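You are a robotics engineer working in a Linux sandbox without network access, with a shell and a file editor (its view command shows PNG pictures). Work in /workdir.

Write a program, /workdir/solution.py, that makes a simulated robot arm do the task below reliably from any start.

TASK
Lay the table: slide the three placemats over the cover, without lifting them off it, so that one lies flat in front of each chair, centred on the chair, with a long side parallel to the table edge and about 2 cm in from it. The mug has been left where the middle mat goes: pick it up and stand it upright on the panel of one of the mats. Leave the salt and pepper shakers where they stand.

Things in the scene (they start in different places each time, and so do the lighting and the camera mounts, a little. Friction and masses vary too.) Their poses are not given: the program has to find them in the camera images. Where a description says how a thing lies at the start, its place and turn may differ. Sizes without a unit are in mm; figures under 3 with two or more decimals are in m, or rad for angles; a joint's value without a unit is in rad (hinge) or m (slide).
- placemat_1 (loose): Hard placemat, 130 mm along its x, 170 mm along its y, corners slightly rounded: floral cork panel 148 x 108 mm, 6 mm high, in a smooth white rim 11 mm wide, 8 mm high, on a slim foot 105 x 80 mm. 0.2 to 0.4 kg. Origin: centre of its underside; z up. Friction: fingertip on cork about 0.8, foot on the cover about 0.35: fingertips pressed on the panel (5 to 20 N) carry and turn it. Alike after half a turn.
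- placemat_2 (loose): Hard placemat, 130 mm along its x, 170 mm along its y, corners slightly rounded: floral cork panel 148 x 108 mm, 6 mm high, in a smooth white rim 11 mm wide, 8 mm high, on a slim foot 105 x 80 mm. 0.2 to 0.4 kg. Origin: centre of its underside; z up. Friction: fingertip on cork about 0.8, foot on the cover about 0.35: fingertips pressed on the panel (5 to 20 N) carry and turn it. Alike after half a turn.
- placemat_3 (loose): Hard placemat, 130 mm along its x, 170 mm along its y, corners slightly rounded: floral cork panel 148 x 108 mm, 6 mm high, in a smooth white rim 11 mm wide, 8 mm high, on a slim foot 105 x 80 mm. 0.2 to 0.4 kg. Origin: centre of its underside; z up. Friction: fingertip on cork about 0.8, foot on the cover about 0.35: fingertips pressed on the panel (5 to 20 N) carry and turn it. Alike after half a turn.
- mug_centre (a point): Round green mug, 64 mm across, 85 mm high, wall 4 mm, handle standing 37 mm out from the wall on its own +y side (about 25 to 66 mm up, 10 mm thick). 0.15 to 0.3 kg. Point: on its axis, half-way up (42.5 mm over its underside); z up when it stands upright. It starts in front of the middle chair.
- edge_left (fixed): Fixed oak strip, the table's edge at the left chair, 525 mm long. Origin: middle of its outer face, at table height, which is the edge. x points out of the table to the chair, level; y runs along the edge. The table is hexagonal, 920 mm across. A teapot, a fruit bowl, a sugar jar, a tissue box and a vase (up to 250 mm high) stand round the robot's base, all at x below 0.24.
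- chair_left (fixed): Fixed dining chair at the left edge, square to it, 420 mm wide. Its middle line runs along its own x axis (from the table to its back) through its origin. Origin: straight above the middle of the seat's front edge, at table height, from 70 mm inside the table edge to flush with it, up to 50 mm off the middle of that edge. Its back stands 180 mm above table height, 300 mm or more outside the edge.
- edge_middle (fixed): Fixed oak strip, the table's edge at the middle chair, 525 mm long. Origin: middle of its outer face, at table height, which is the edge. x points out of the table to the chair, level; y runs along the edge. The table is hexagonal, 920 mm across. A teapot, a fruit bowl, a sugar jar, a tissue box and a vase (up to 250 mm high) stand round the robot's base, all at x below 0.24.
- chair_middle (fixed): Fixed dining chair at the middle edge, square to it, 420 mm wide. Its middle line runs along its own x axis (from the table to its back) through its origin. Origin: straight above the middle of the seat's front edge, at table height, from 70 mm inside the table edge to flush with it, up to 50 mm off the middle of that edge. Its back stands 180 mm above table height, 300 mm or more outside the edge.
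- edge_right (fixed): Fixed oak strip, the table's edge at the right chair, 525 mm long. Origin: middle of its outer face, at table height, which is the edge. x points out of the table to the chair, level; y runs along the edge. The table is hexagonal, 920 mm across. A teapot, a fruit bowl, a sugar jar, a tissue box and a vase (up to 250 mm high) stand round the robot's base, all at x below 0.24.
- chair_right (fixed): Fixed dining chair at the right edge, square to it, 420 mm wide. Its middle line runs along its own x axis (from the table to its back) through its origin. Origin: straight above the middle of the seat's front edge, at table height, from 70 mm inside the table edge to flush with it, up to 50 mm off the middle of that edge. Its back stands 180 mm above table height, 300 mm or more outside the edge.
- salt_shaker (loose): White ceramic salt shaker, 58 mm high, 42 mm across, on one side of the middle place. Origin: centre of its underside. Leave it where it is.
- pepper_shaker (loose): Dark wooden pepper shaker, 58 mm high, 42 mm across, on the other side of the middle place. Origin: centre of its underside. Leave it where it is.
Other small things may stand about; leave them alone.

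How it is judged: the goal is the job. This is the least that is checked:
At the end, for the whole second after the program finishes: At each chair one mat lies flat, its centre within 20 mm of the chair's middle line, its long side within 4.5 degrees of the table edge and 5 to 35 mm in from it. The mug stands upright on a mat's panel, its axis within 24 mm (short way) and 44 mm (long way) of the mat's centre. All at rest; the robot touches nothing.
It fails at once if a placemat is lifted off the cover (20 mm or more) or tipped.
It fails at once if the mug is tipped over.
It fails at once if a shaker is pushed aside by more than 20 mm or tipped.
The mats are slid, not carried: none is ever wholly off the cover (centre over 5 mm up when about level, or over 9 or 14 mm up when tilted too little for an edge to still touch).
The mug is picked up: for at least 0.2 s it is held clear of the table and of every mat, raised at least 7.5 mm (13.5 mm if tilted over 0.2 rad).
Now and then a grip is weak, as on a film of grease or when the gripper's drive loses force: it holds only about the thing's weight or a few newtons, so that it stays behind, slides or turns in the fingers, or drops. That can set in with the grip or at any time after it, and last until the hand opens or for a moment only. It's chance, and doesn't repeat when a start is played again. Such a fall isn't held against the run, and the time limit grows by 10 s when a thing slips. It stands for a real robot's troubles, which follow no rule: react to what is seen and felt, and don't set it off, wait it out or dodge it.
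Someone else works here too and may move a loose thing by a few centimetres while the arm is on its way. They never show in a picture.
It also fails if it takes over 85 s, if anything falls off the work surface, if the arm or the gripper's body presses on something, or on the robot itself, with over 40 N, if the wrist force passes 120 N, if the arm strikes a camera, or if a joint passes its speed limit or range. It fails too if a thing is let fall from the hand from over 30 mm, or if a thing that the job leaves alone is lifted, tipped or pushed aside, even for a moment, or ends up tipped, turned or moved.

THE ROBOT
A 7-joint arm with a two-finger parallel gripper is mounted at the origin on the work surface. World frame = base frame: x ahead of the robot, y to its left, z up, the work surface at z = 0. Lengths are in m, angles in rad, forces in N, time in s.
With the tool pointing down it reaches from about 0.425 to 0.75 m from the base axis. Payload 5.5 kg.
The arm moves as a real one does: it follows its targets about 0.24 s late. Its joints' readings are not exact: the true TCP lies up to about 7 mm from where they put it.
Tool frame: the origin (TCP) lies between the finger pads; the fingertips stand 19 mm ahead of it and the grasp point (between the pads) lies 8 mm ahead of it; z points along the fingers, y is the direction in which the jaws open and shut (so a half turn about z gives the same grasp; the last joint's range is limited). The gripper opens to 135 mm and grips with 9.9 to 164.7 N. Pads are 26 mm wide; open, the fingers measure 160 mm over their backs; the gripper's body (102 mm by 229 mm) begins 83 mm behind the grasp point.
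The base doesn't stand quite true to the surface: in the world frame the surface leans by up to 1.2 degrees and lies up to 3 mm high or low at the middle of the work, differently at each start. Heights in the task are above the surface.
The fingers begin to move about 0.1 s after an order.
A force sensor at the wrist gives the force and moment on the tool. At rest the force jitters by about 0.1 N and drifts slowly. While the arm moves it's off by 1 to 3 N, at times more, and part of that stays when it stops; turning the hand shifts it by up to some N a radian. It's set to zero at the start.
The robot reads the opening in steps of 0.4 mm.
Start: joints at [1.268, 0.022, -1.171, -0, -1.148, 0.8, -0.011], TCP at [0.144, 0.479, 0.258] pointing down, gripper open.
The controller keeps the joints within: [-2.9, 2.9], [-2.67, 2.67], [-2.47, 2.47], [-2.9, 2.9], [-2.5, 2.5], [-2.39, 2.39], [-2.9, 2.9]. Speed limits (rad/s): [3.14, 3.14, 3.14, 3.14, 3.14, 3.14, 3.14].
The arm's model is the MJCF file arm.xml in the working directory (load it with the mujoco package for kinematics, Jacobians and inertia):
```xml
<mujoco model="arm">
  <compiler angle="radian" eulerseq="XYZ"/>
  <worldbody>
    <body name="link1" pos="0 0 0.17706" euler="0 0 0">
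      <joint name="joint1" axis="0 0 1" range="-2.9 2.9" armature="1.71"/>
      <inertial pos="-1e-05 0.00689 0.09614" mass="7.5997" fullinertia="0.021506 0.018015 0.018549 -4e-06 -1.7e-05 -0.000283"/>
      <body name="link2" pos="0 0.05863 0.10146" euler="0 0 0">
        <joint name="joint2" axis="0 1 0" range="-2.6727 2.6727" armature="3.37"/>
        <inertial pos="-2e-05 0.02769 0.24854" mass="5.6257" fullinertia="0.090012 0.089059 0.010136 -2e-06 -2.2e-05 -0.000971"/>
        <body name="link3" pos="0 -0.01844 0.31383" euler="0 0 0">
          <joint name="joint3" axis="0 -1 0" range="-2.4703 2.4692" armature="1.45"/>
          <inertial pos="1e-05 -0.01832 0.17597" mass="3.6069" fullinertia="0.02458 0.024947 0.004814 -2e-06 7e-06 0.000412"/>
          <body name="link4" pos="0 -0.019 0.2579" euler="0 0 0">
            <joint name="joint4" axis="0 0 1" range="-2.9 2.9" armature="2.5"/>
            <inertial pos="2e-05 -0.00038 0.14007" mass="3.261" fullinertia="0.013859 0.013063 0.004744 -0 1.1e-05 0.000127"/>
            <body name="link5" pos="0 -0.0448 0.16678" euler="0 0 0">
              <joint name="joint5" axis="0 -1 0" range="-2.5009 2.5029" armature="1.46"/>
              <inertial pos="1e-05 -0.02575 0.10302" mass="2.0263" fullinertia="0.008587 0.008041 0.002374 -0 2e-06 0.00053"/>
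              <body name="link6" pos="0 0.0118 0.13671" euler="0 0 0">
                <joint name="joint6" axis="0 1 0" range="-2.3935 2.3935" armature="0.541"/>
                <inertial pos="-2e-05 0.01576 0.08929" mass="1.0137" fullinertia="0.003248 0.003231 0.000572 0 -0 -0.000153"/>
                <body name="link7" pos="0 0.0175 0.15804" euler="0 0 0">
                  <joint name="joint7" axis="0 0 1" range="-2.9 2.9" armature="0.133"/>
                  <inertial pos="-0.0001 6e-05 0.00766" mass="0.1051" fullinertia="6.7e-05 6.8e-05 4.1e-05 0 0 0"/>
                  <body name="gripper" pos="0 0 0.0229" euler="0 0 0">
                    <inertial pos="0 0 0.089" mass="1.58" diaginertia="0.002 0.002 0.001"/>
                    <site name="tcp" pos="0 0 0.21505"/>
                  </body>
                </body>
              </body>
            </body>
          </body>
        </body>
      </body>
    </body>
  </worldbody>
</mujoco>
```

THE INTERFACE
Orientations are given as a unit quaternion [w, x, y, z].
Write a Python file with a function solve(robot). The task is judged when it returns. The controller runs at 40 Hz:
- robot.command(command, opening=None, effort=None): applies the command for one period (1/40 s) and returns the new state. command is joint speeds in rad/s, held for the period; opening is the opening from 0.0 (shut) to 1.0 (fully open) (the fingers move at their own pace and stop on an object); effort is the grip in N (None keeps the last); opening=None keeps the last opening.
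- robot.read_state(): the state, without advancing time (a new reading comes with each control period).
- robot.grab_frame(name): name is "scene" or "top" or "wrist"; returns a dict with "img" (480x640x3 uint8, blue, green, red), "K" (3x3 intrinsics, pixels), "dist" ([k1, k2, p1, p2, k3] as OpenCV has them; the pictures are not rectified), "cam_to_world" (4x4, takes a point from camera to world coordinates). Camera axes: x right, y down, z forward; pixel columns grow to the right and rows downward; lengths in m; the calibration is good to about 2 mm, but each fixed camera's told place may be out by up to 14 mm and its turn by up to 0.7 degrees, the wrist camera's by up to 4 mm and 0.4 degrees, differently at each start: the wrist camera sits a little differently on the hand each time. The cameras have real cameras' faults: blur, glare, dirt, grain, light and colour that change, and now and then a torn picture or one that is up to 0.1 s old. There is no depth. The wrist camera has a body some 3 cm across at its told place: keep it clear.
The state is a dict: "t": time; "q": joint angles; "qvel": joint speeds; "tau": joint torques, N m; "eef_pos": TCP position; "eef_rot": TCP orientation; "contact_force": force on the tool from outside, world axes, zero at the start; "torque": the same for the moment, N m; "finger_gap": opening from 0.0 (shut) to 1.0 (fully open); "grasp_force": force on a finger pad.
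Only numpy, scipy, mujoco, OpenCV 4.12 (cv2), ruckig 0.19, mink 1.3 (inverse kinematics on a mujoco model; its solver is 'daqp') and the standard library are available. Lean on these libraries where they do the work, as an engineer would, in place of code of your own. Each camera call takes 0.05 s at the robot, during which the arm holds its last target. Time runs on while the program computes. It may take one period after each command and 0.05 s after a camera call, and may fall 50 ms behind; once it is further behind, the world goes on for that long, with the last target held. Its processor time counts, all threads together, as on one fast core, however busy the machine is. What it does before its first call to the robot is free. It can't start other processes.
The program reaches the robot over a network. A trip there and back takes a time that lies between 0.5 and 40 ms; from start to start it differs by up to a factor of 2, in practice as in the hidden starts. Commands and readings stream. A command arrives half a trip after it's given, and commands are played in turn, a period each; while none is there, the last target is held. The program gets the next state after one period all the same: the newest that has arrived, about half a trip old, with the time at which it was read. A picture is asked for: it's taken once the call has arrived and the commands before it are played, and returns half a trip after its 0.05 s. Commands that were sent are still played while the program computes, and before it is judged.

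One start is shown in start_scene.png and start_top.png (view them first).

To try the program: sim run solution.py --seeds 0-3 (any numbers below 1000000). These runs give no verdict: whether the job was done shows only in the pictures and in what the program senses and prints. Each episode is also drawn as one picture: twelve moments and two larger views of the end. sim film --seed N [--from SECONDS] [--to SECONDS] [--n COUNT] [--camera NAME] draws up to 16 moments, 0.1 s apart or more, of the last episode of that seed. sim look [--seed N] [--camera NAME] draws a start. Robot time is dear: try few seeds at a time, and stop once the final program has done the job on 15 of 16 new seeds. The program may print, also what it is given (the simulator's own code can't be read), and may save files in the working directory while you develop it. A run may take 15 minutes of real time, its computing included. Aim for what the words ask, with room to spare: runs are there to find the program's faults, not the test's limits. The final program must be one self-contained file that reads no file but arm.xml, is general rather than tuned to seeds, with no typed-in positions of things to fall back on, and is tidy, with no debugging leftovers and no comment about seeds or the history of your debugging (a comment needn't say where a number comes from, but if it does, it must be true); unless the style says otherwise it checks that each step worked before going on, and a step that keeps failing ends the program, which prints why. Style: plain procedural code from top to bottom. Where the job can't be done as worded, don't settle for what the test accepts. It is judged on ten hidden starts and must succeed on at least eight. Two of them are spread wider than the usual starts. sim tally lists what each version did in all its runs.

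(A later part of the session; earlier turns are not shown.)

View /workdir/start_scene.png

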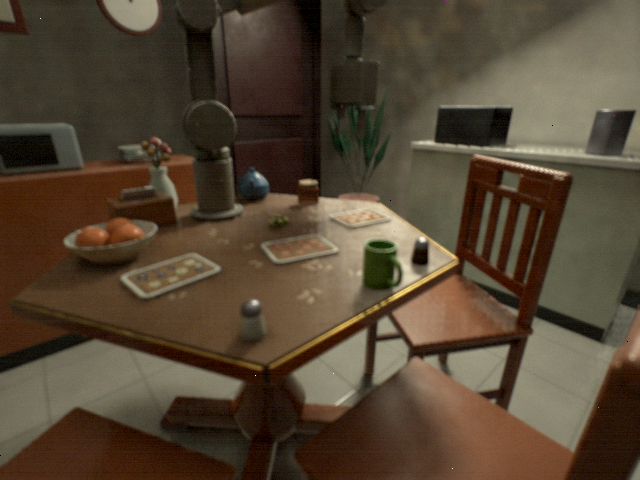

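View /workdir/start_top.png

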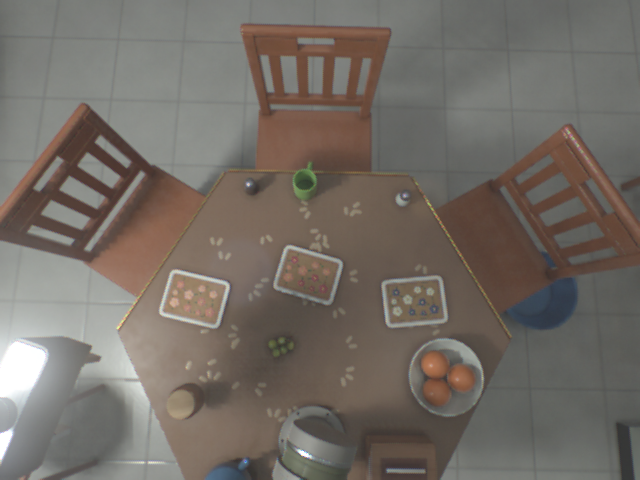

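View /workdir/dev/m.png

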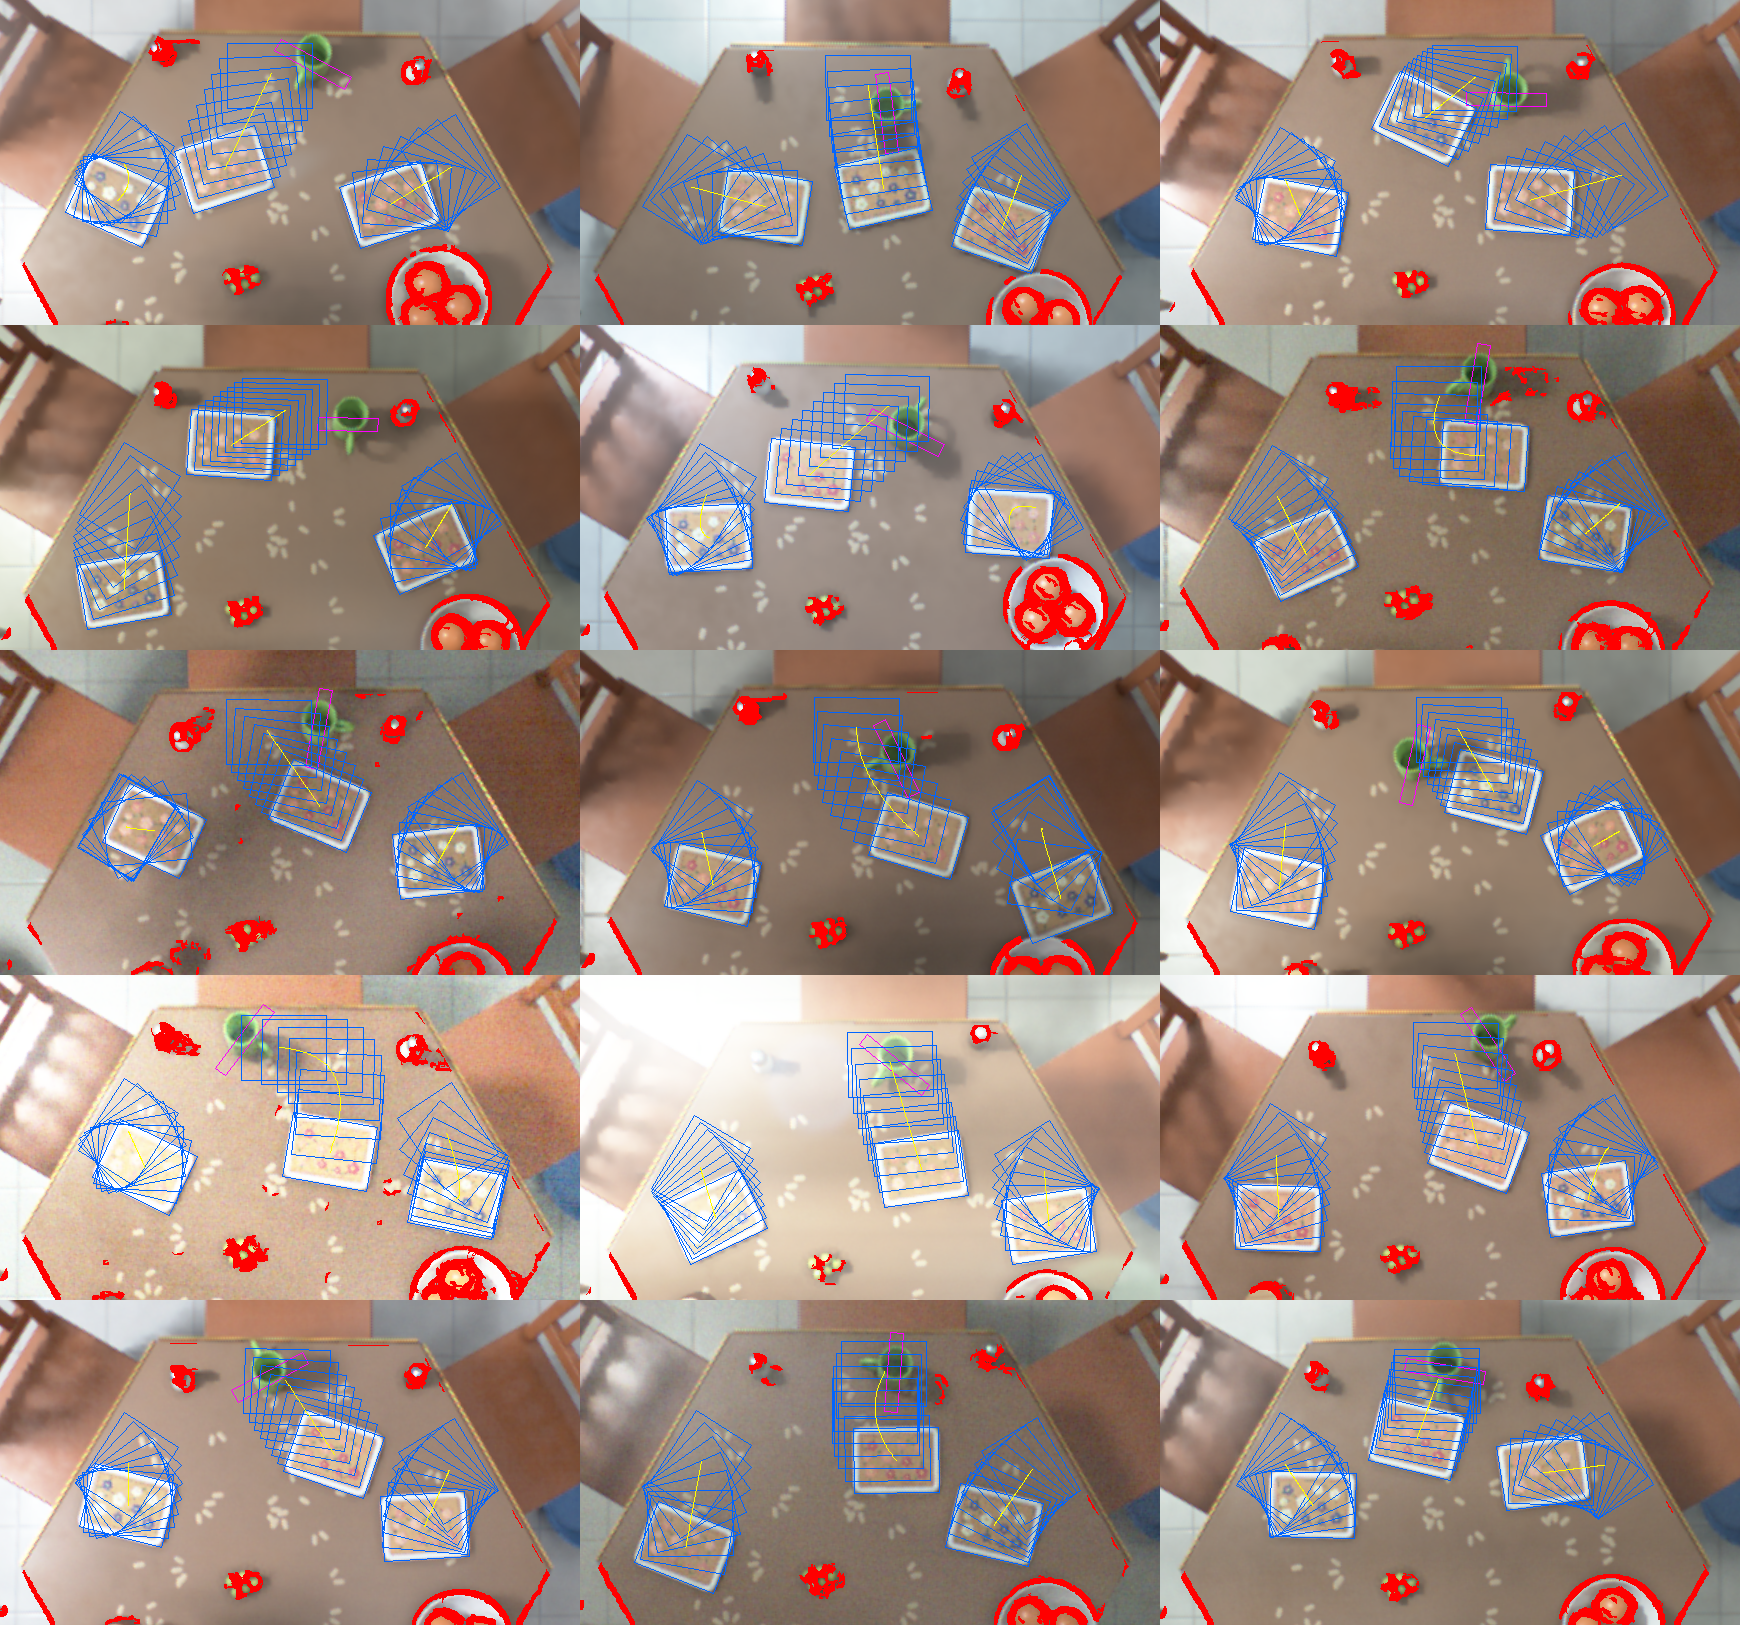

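```bash
cd /workdir; sed -i 's/scene.inside > 0.014/scene.inside > 0.02/; s/CC_STAT_AREA\] >= 15/CC_STAT_AREA] >= 50/' solution.py
cat > dev/go.sh <<'E'
#!/bin/bash
cd /workdir; cat solution.py dev/tail.py > dev/x.py
for s in "$@"; do sim run dev/x.py --seeds $s; f=$(ls -t dev/run_*.pkl 2>/dev/null| head -1); [ -n "$f" ] && mv $f dev/s$s.pkl; done
E
chmod +x dev/go.sh
cat > dev/show.py <<'E'
import pickle,sys,numpy as np,cv2
sys.path.insert(0,'dev'); from plot import plot
D=pickle.load(open(f'dev/s{sys.argv[1]}.pkl','rb')); L=D['log']
plot(L[:,0],[('z',np.clip(L[:,[3,7]],0,.1)),('F',L[:,8:11]),('bal',L[:,14]),('trim',1000*L[:,15:22]),('gap,grip',L[:,11:13]*[135,1]),('q',L[:,22:29])],'dev/p.png',W=1900)
I=[];last=-1
for t,n,f in D['frames']:
    if t==last: continue
    last=t; im=cv2.resize(f['img'][:380],None,fx=.5,fy=.5,interpolation=cv2.INTER_AREA); cv2.putText(im,'%.1f'%t,(5,15),0,.5,(0,255,255)); I.append(im)
while len(I)%6: I.append(I[0]*0)
cv2.imwrite('dev/m.png',np.vstack([np.hstack(I[i:i+6]) for i in range(0,len(I),6)]))
E
dev/go.sh 0; python dev/show.py 0
```

View /workdir/dev/m.png

View /workdir/dev/p.png

```text
seed 0: stopped at 52.40 s: the program stopped with an error, or used up its computing time (52.4 s, 1.29 s of it while the program computed)
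  peaks (forces smoothed over 0.04 s; joint_speed as a share of its limit): {'wrist_N': 37.61, 'joint_speed': 0.75}
  printed:
    Traceback (most recent call last):
      File "/workdir/dev/x.py", line 921, in solve
        _R['log']=np.array(_R['log']); _pk.dump(_R,open('dev/run_%.2f.pkl'%_tm.time(),'wb'))
                                       ~~~~~~~~^^^^^^^^^^^^^^^^^^^^^^^^^^^^^^^^^^^^^^^^^^^^^
    OSError: [Errno 27] File too large
       [0.0] find_mug [671.5 -45.9 150. ]
       [2.6] survey shift [-14.6   1.4]
       [6.0] approach_mat diff [ 3.5 -0.8  0.9] floor -1.8
       [7.6] touch_panel -1.9
       [13.2] drag True [  77.7 -130.   -79.7]
       [13.2] slide_mat err [-22.4  -5.4  20. ]
    14.0 s: slide_mat (right): the mat slipped under the fingers
       [16.7] find_mug [656.7 -44.5 150. ]
       [16.7] inspect [ -26.3   69.2  -84.2 -193.2   91.9   18.6  -25.9   -6.3   18.8]
       [21.1] approach_mat diff [ 5.1 -3.   1.1] floor -4.6
       [22.6] touch_panel -4.1
       [25.0] drag True [ 16.8 -20.2 -19.9]
       [26.4] drag True [  9.4 -12.4 -13. ]
       [26.4] slide_mat err [0.1 1.2 0.3]
    27.3 s: slide_mat (right): done
       [29.0] find_mug None
       [30.2] find_mug None
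       [30.6] find_mug None
       [31.0] find_mug None
    31.2 s: move_mug (right): the wrist camera did not find the mug
       [33.3] find_mug [656.7 -44.5 150. ]
       [33.3] inspect [ -26.3   69.2  -84.2 -193.2   91.9   18.6   -1.     1.1   -0.9]
       [36.0] find_mug None
       [37.2] find_mug None
       [37.6] find_mug None
       [38.0] find_mug None
    38.2 s: move_mug (right): the wrist camera did not find the mug
       [40.3] find_mug [656.6 -44.5 150. ]
       [40.3] inspect [ -26.3   69.2  -84.2 -193.3   92.    18.6   -1.     1.1   -0.9]
       [43.0] find_mug None
       [44.2] find_mug None
       [44.6] find_mug None
       [45.0] find_mug None
    45.2 s: move_mug (right): the wrist camera did not find the mug
       [47.4] find_mug [656.7 -44.5 150. ]
       [47.4] inspect [ -26.3   69.2  -84.2 -193.2   91.9   18.6   -1.     1.1   -0.9]
       [50.0] find_mug None
       [51.2] find_mug None
       [51.6] find_mug None
       [52.0] find_mug None
    52.2 s: move_mug (right): the wrist camera did not find the mug
    Stopped: too many failed attempts; the last time the wrist camera did not find the mug
seed 0 drawn, picture: /workdir/pics/film_20_0.png
1 run
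Traceback (most recent call last):
  File "/workdir/dev/show.py", line 3, in <module>
    D=pickle.load(open(f'dev/s{sys.argv[1]}.pkl','rb')); L=D['log']
_pickle.UnpicklingError: pickle data was truncated
```

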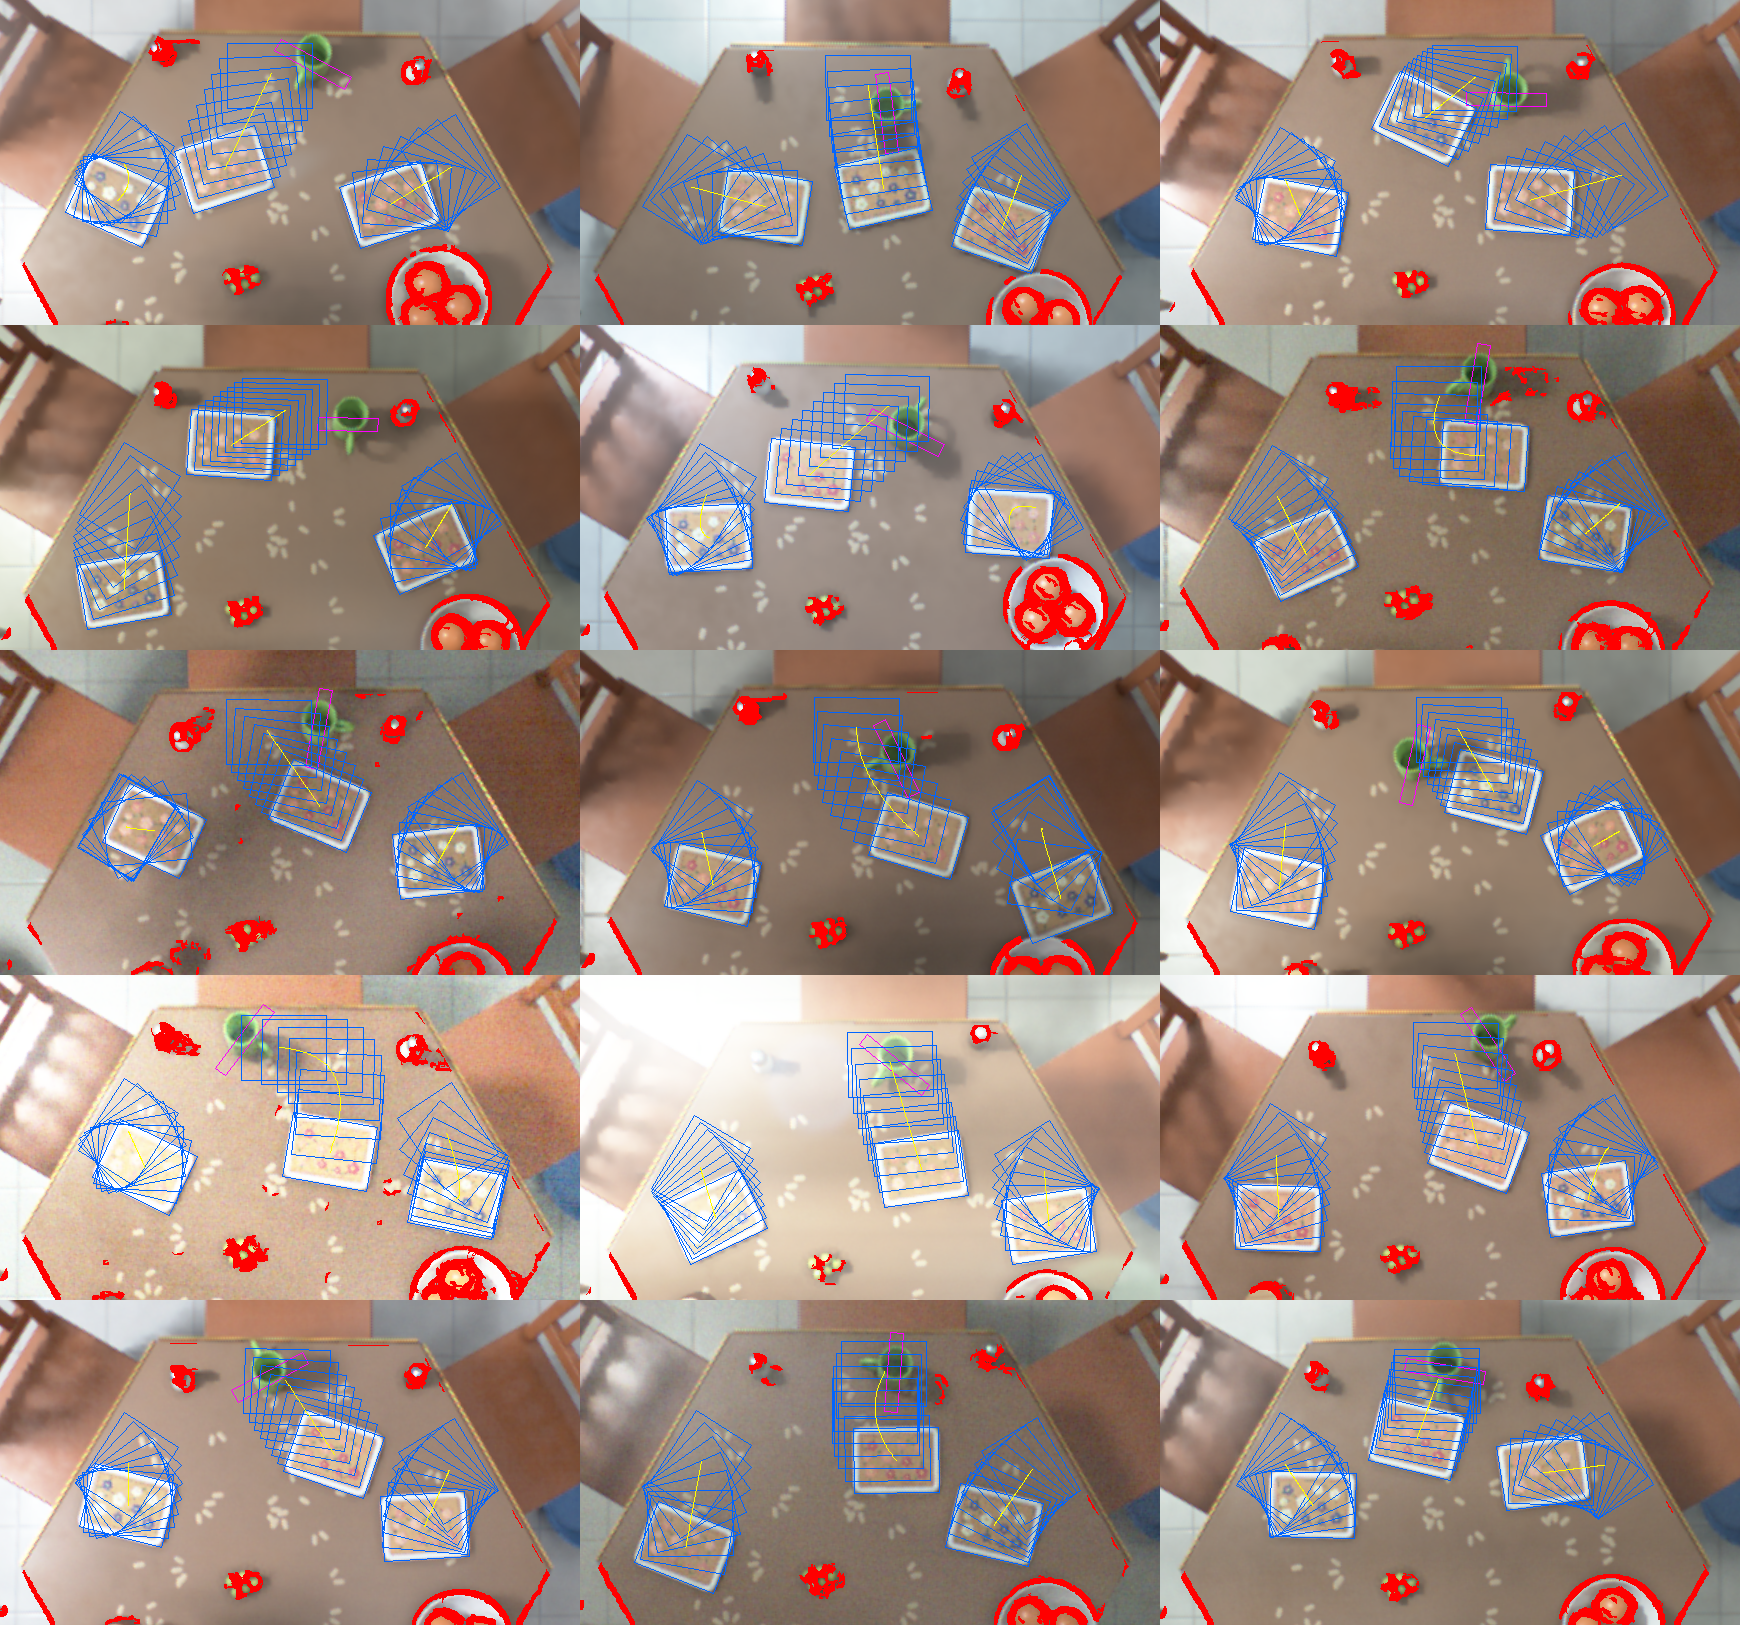

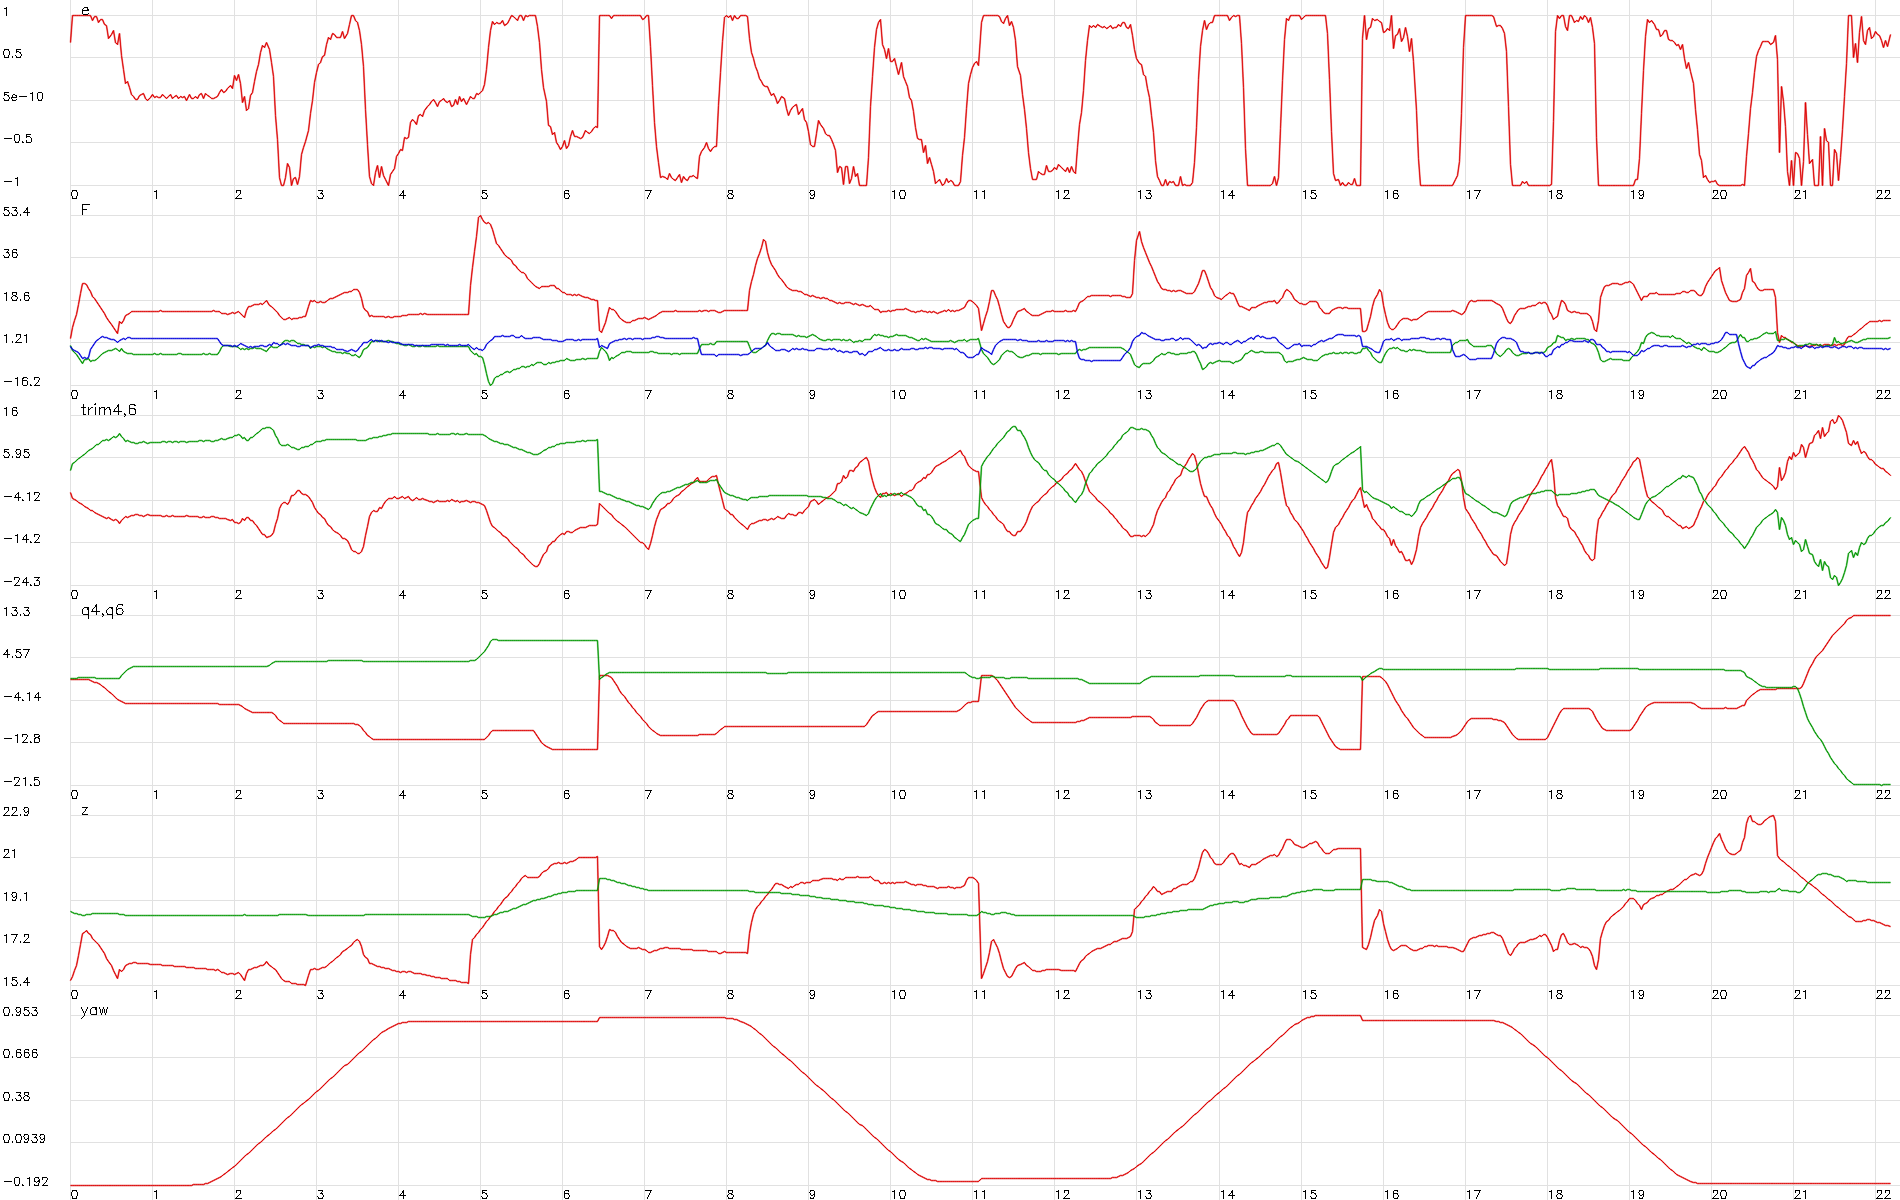

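```bash
cd /workdir; ls -la dev/s0.pkl; python - <<'E'
import pickle,numpy as np,cv2
u=pickle._Unpickler(open('dev/s0.pkl','rb'))
try: u.load()
except Exception as e: print(e)
log=[x for st in u.metastack for x in st if isinstance(x,np.ndarray) and x.ndim==2][0]
fr=[x for st in u.metastack for x in st if isinstance(x,tuple) and len(x)==3 and isinstance(x[2],dict)]
print(log.shape,len(fr))
pickle.dump({'log':log,'frames':[(t,n,dict(f,img=cv2.imencode('.jpg',f['img'],[1,97])[1])) for t,n,f in fr]},open('dev/s0.pkl','wb'))
s=open('dev/tail.py').read()
s=s.replace("_R['log']=np.array(_R['log']);","_R['log']=np.array(_R['log']); _R['frames']=[(t,n,dict(f,img=cv2.imencode('.jpg',f['img'],[1,97])[1])) for t,n,f in _R['frames']];")
open('dev/tail.py','w').write(s)
s=open('dev/show.py').read().replace("f['img'][:380]","cv2.imdecode(f['img'],1)[:380]").replace("L=D['log']","L=D['log']\nif len(sys.argv)>2: L=L[(L[:,0]>float(sys.argv[2]))&(L[:,0]<float(sys.argv[3]))]")
open('dev/show.py','w').write(s)
E
python dev/show.py 0 5 28
```

View /workdir/dev/m.png

View /workdir/dev/p.png

```text
-rw-r--r-- 1 agent agent 67108864 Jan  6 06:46 dev/s0.pkl

(1885, 29) 0
Traceback (most recent call last):
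  File "/workdir/dev/show.py", line 11, in <module>
    cv2.imwrite('dev/m.png',np.vstack([np.hstack(I[i:i+6]) for i in range(0,len(I),6)]))
                            ~~~~~~~~~^^^^^^^^^^^^^^^^^^^^^^^^^^^^^^^^^^^^^^^^^^^^^^^^^^
ValueError: need at least one array to concatenate
```

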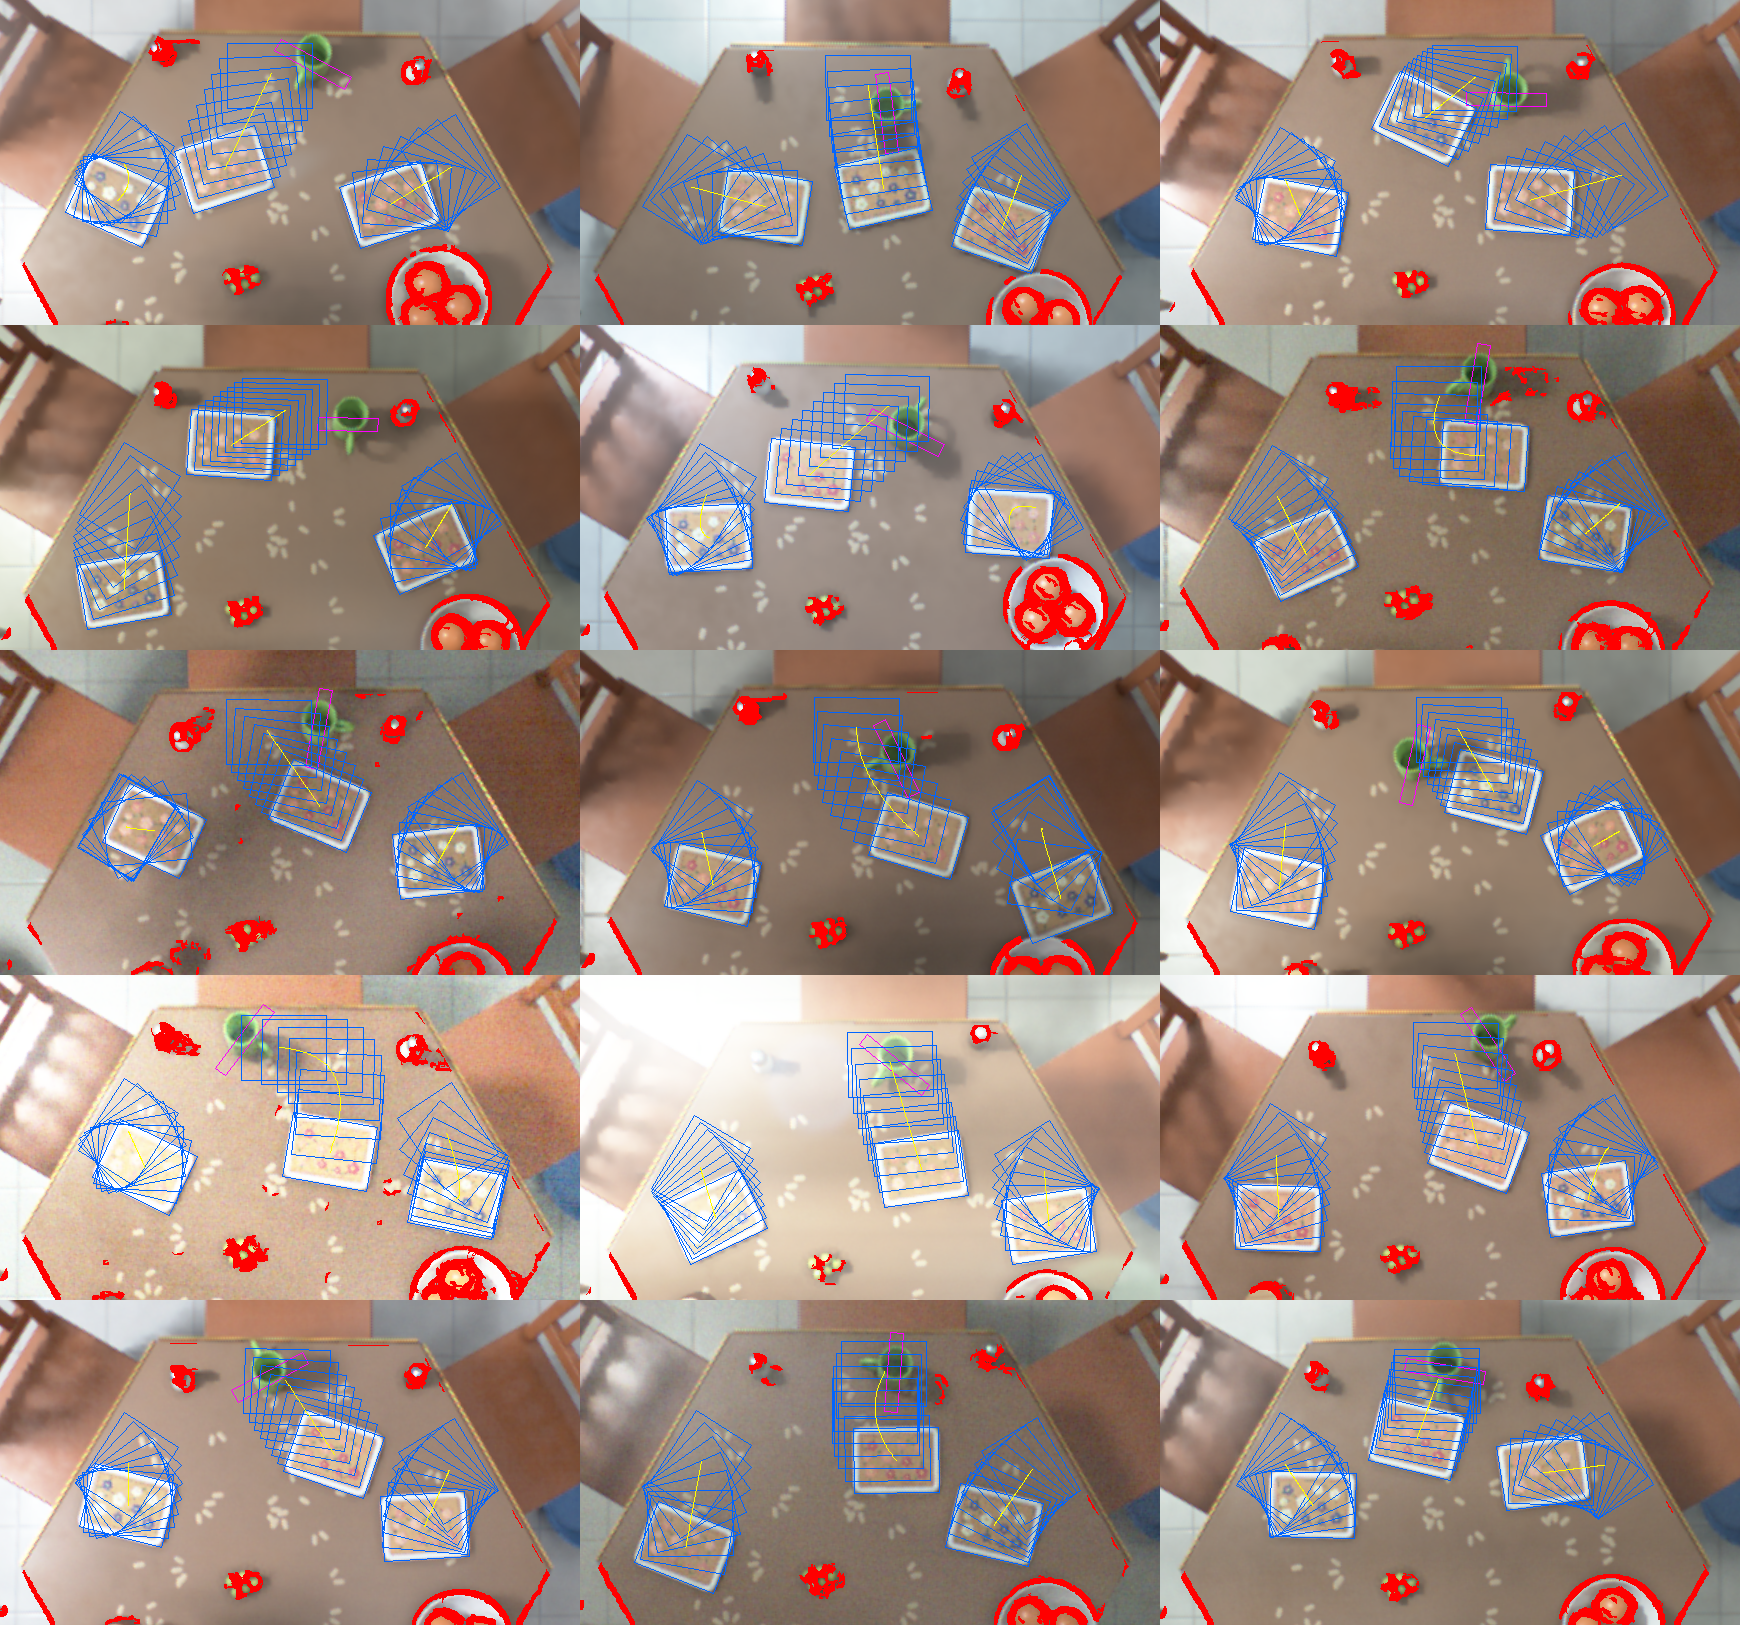

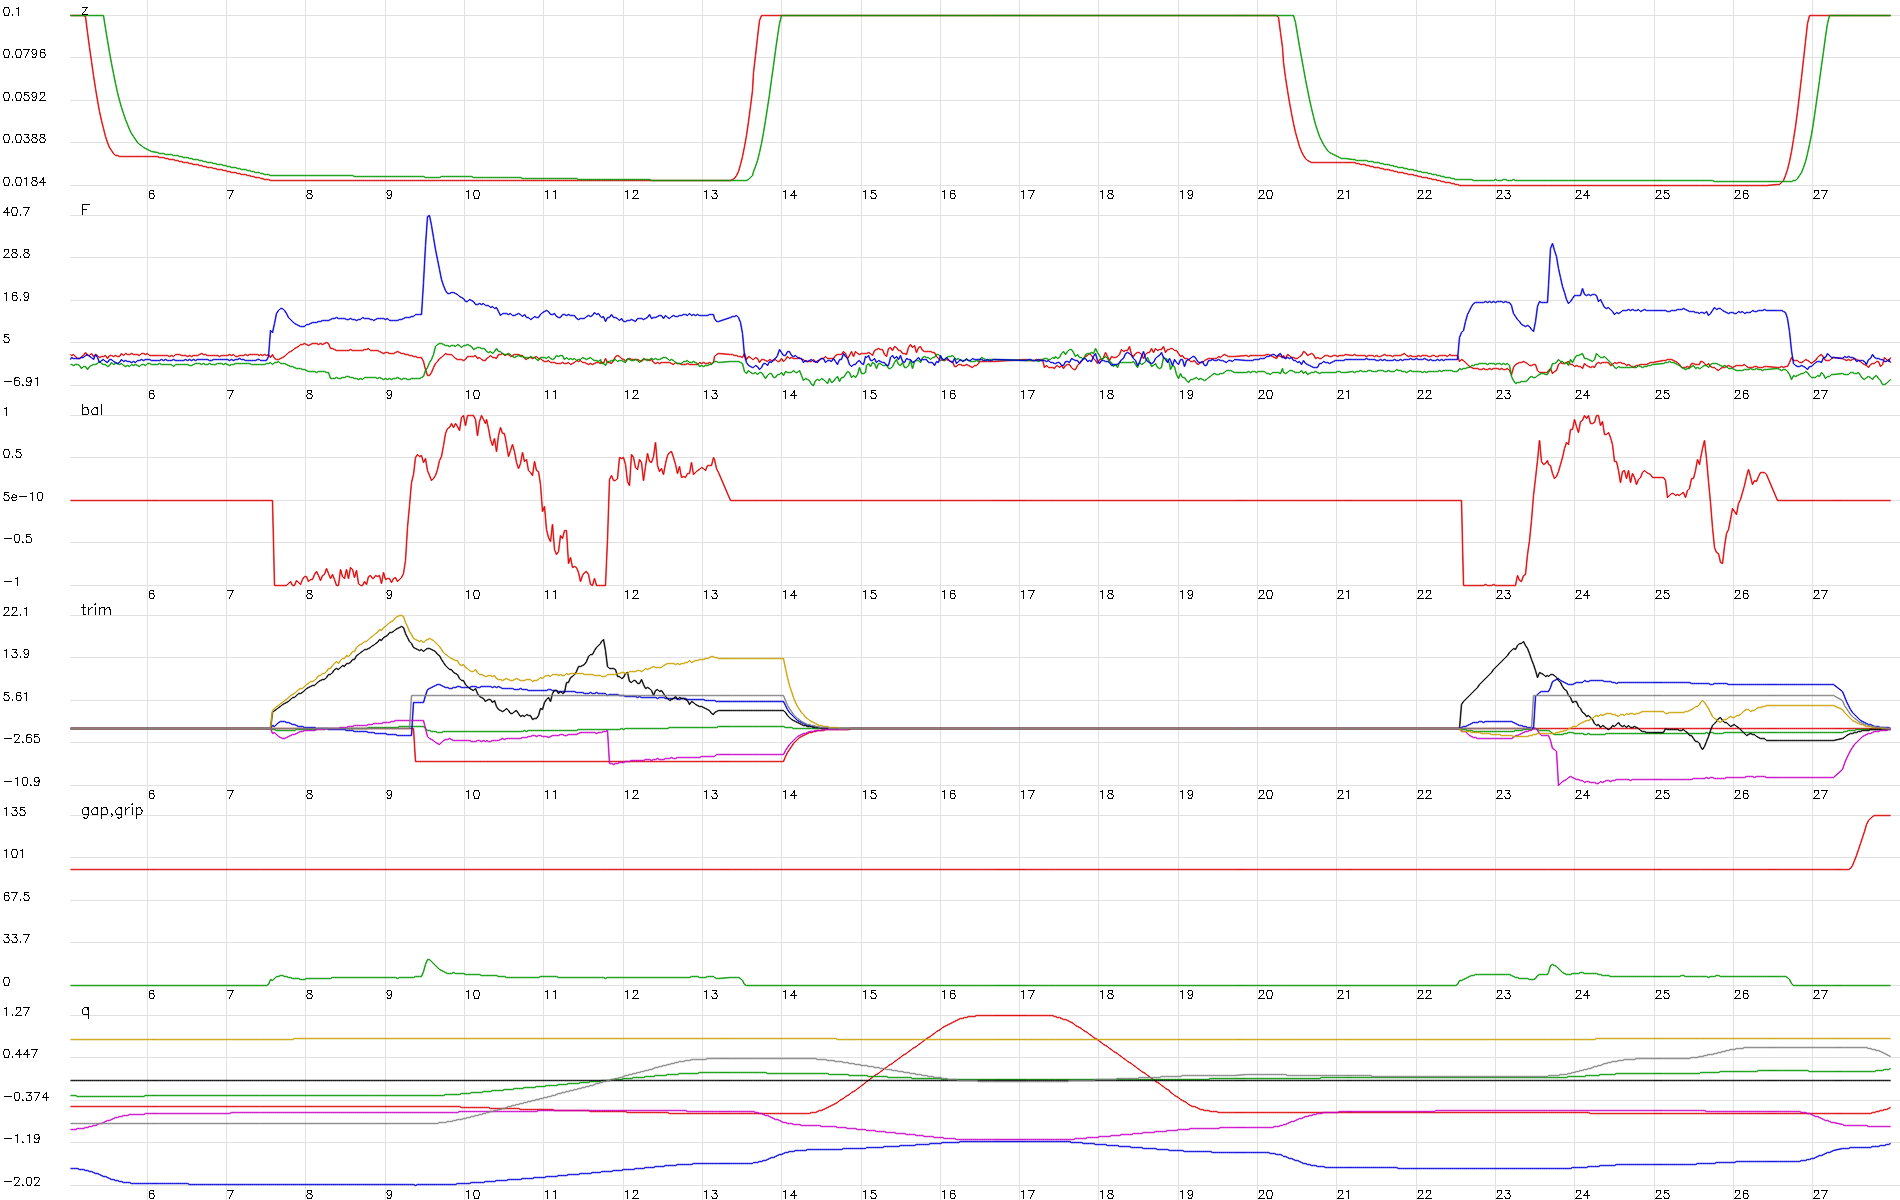

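```bash
cd /workdir; sim film --seed 0 --from 28.8 --to 30.4 --n 4 --camera wrist; cat > dev/t4.py <<'E'
import pickle,sys
sys.path.insert(0,'.')
from solution import *
D=pickle.load(open('dev/e1.pkl','rb'))
f=D['high']; f['img']=f['img'][:335]
print(find_mug(f,np.array([.4,-.2]),np.array([.72,.12]),0.0))
g=greenness(f['img']); print(np.median(g),g[150:210:5,255:310:5].round(2))
E
python dev/t4.py
```

```text
picture: /workdir/pics/part_0_0.png
[ 0.58054797 -0.05729936 -1.3962634 ]
-0.07736243 [[-0.07  0.08  0.33  0.36  0.37  0.37  0.37  0.29  0.12  0.05 -0.05]
 [ 0.18  0.39  0.4   0.62  0.85  0.74  0.51  0.42  0.36  0.17  0.07]
 [ 0.38  0.4   0.56  0.72  0.57  0.67  0.6   0.74  0.48  0.37  0.14]
 [ 0.42  0.53  0.77  0.64  0.61  0.64  0.63  0.78  0.71  0.49  0.33]
 [ 0.47  0.56  0.89  0.62  0.56  0.56  0.62  0.63  0.62  0.92  0.4 ]
 [ 0.53  0.6   0.65  0.64  0.64  0.55  0.61  0.65  0.61  0.76  0.43]
 [ 0.57  0.62  0.69  0.67  0.67  0.6   0.53  0.6   0.59  0.7   0.45]
 [ 0.57  0.63  0.6   0.64  0.59  0.67  0.62  0.63  0.62  0.76  0.42]
 [ 0.62  0.6   0.61  0.62  0.65  0.67  0.61  0.67  0.63  0.53  0.36]
 [ 0.44  0.65  0.6   0.62  0.59  0.59  0.56  0.54  0.53  0.5   0.24]
 [ 0.22  0.46  0.63  0.58  0.58  0.57  0.55  0.51  0.48  0.31 -0.02]
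 [-0.06  0.16  0.37  0.48  0.57  0.56  0.53  0.4   0.25  0.01 -0.07]]
```

View /workdir/pics/part_0_0.png

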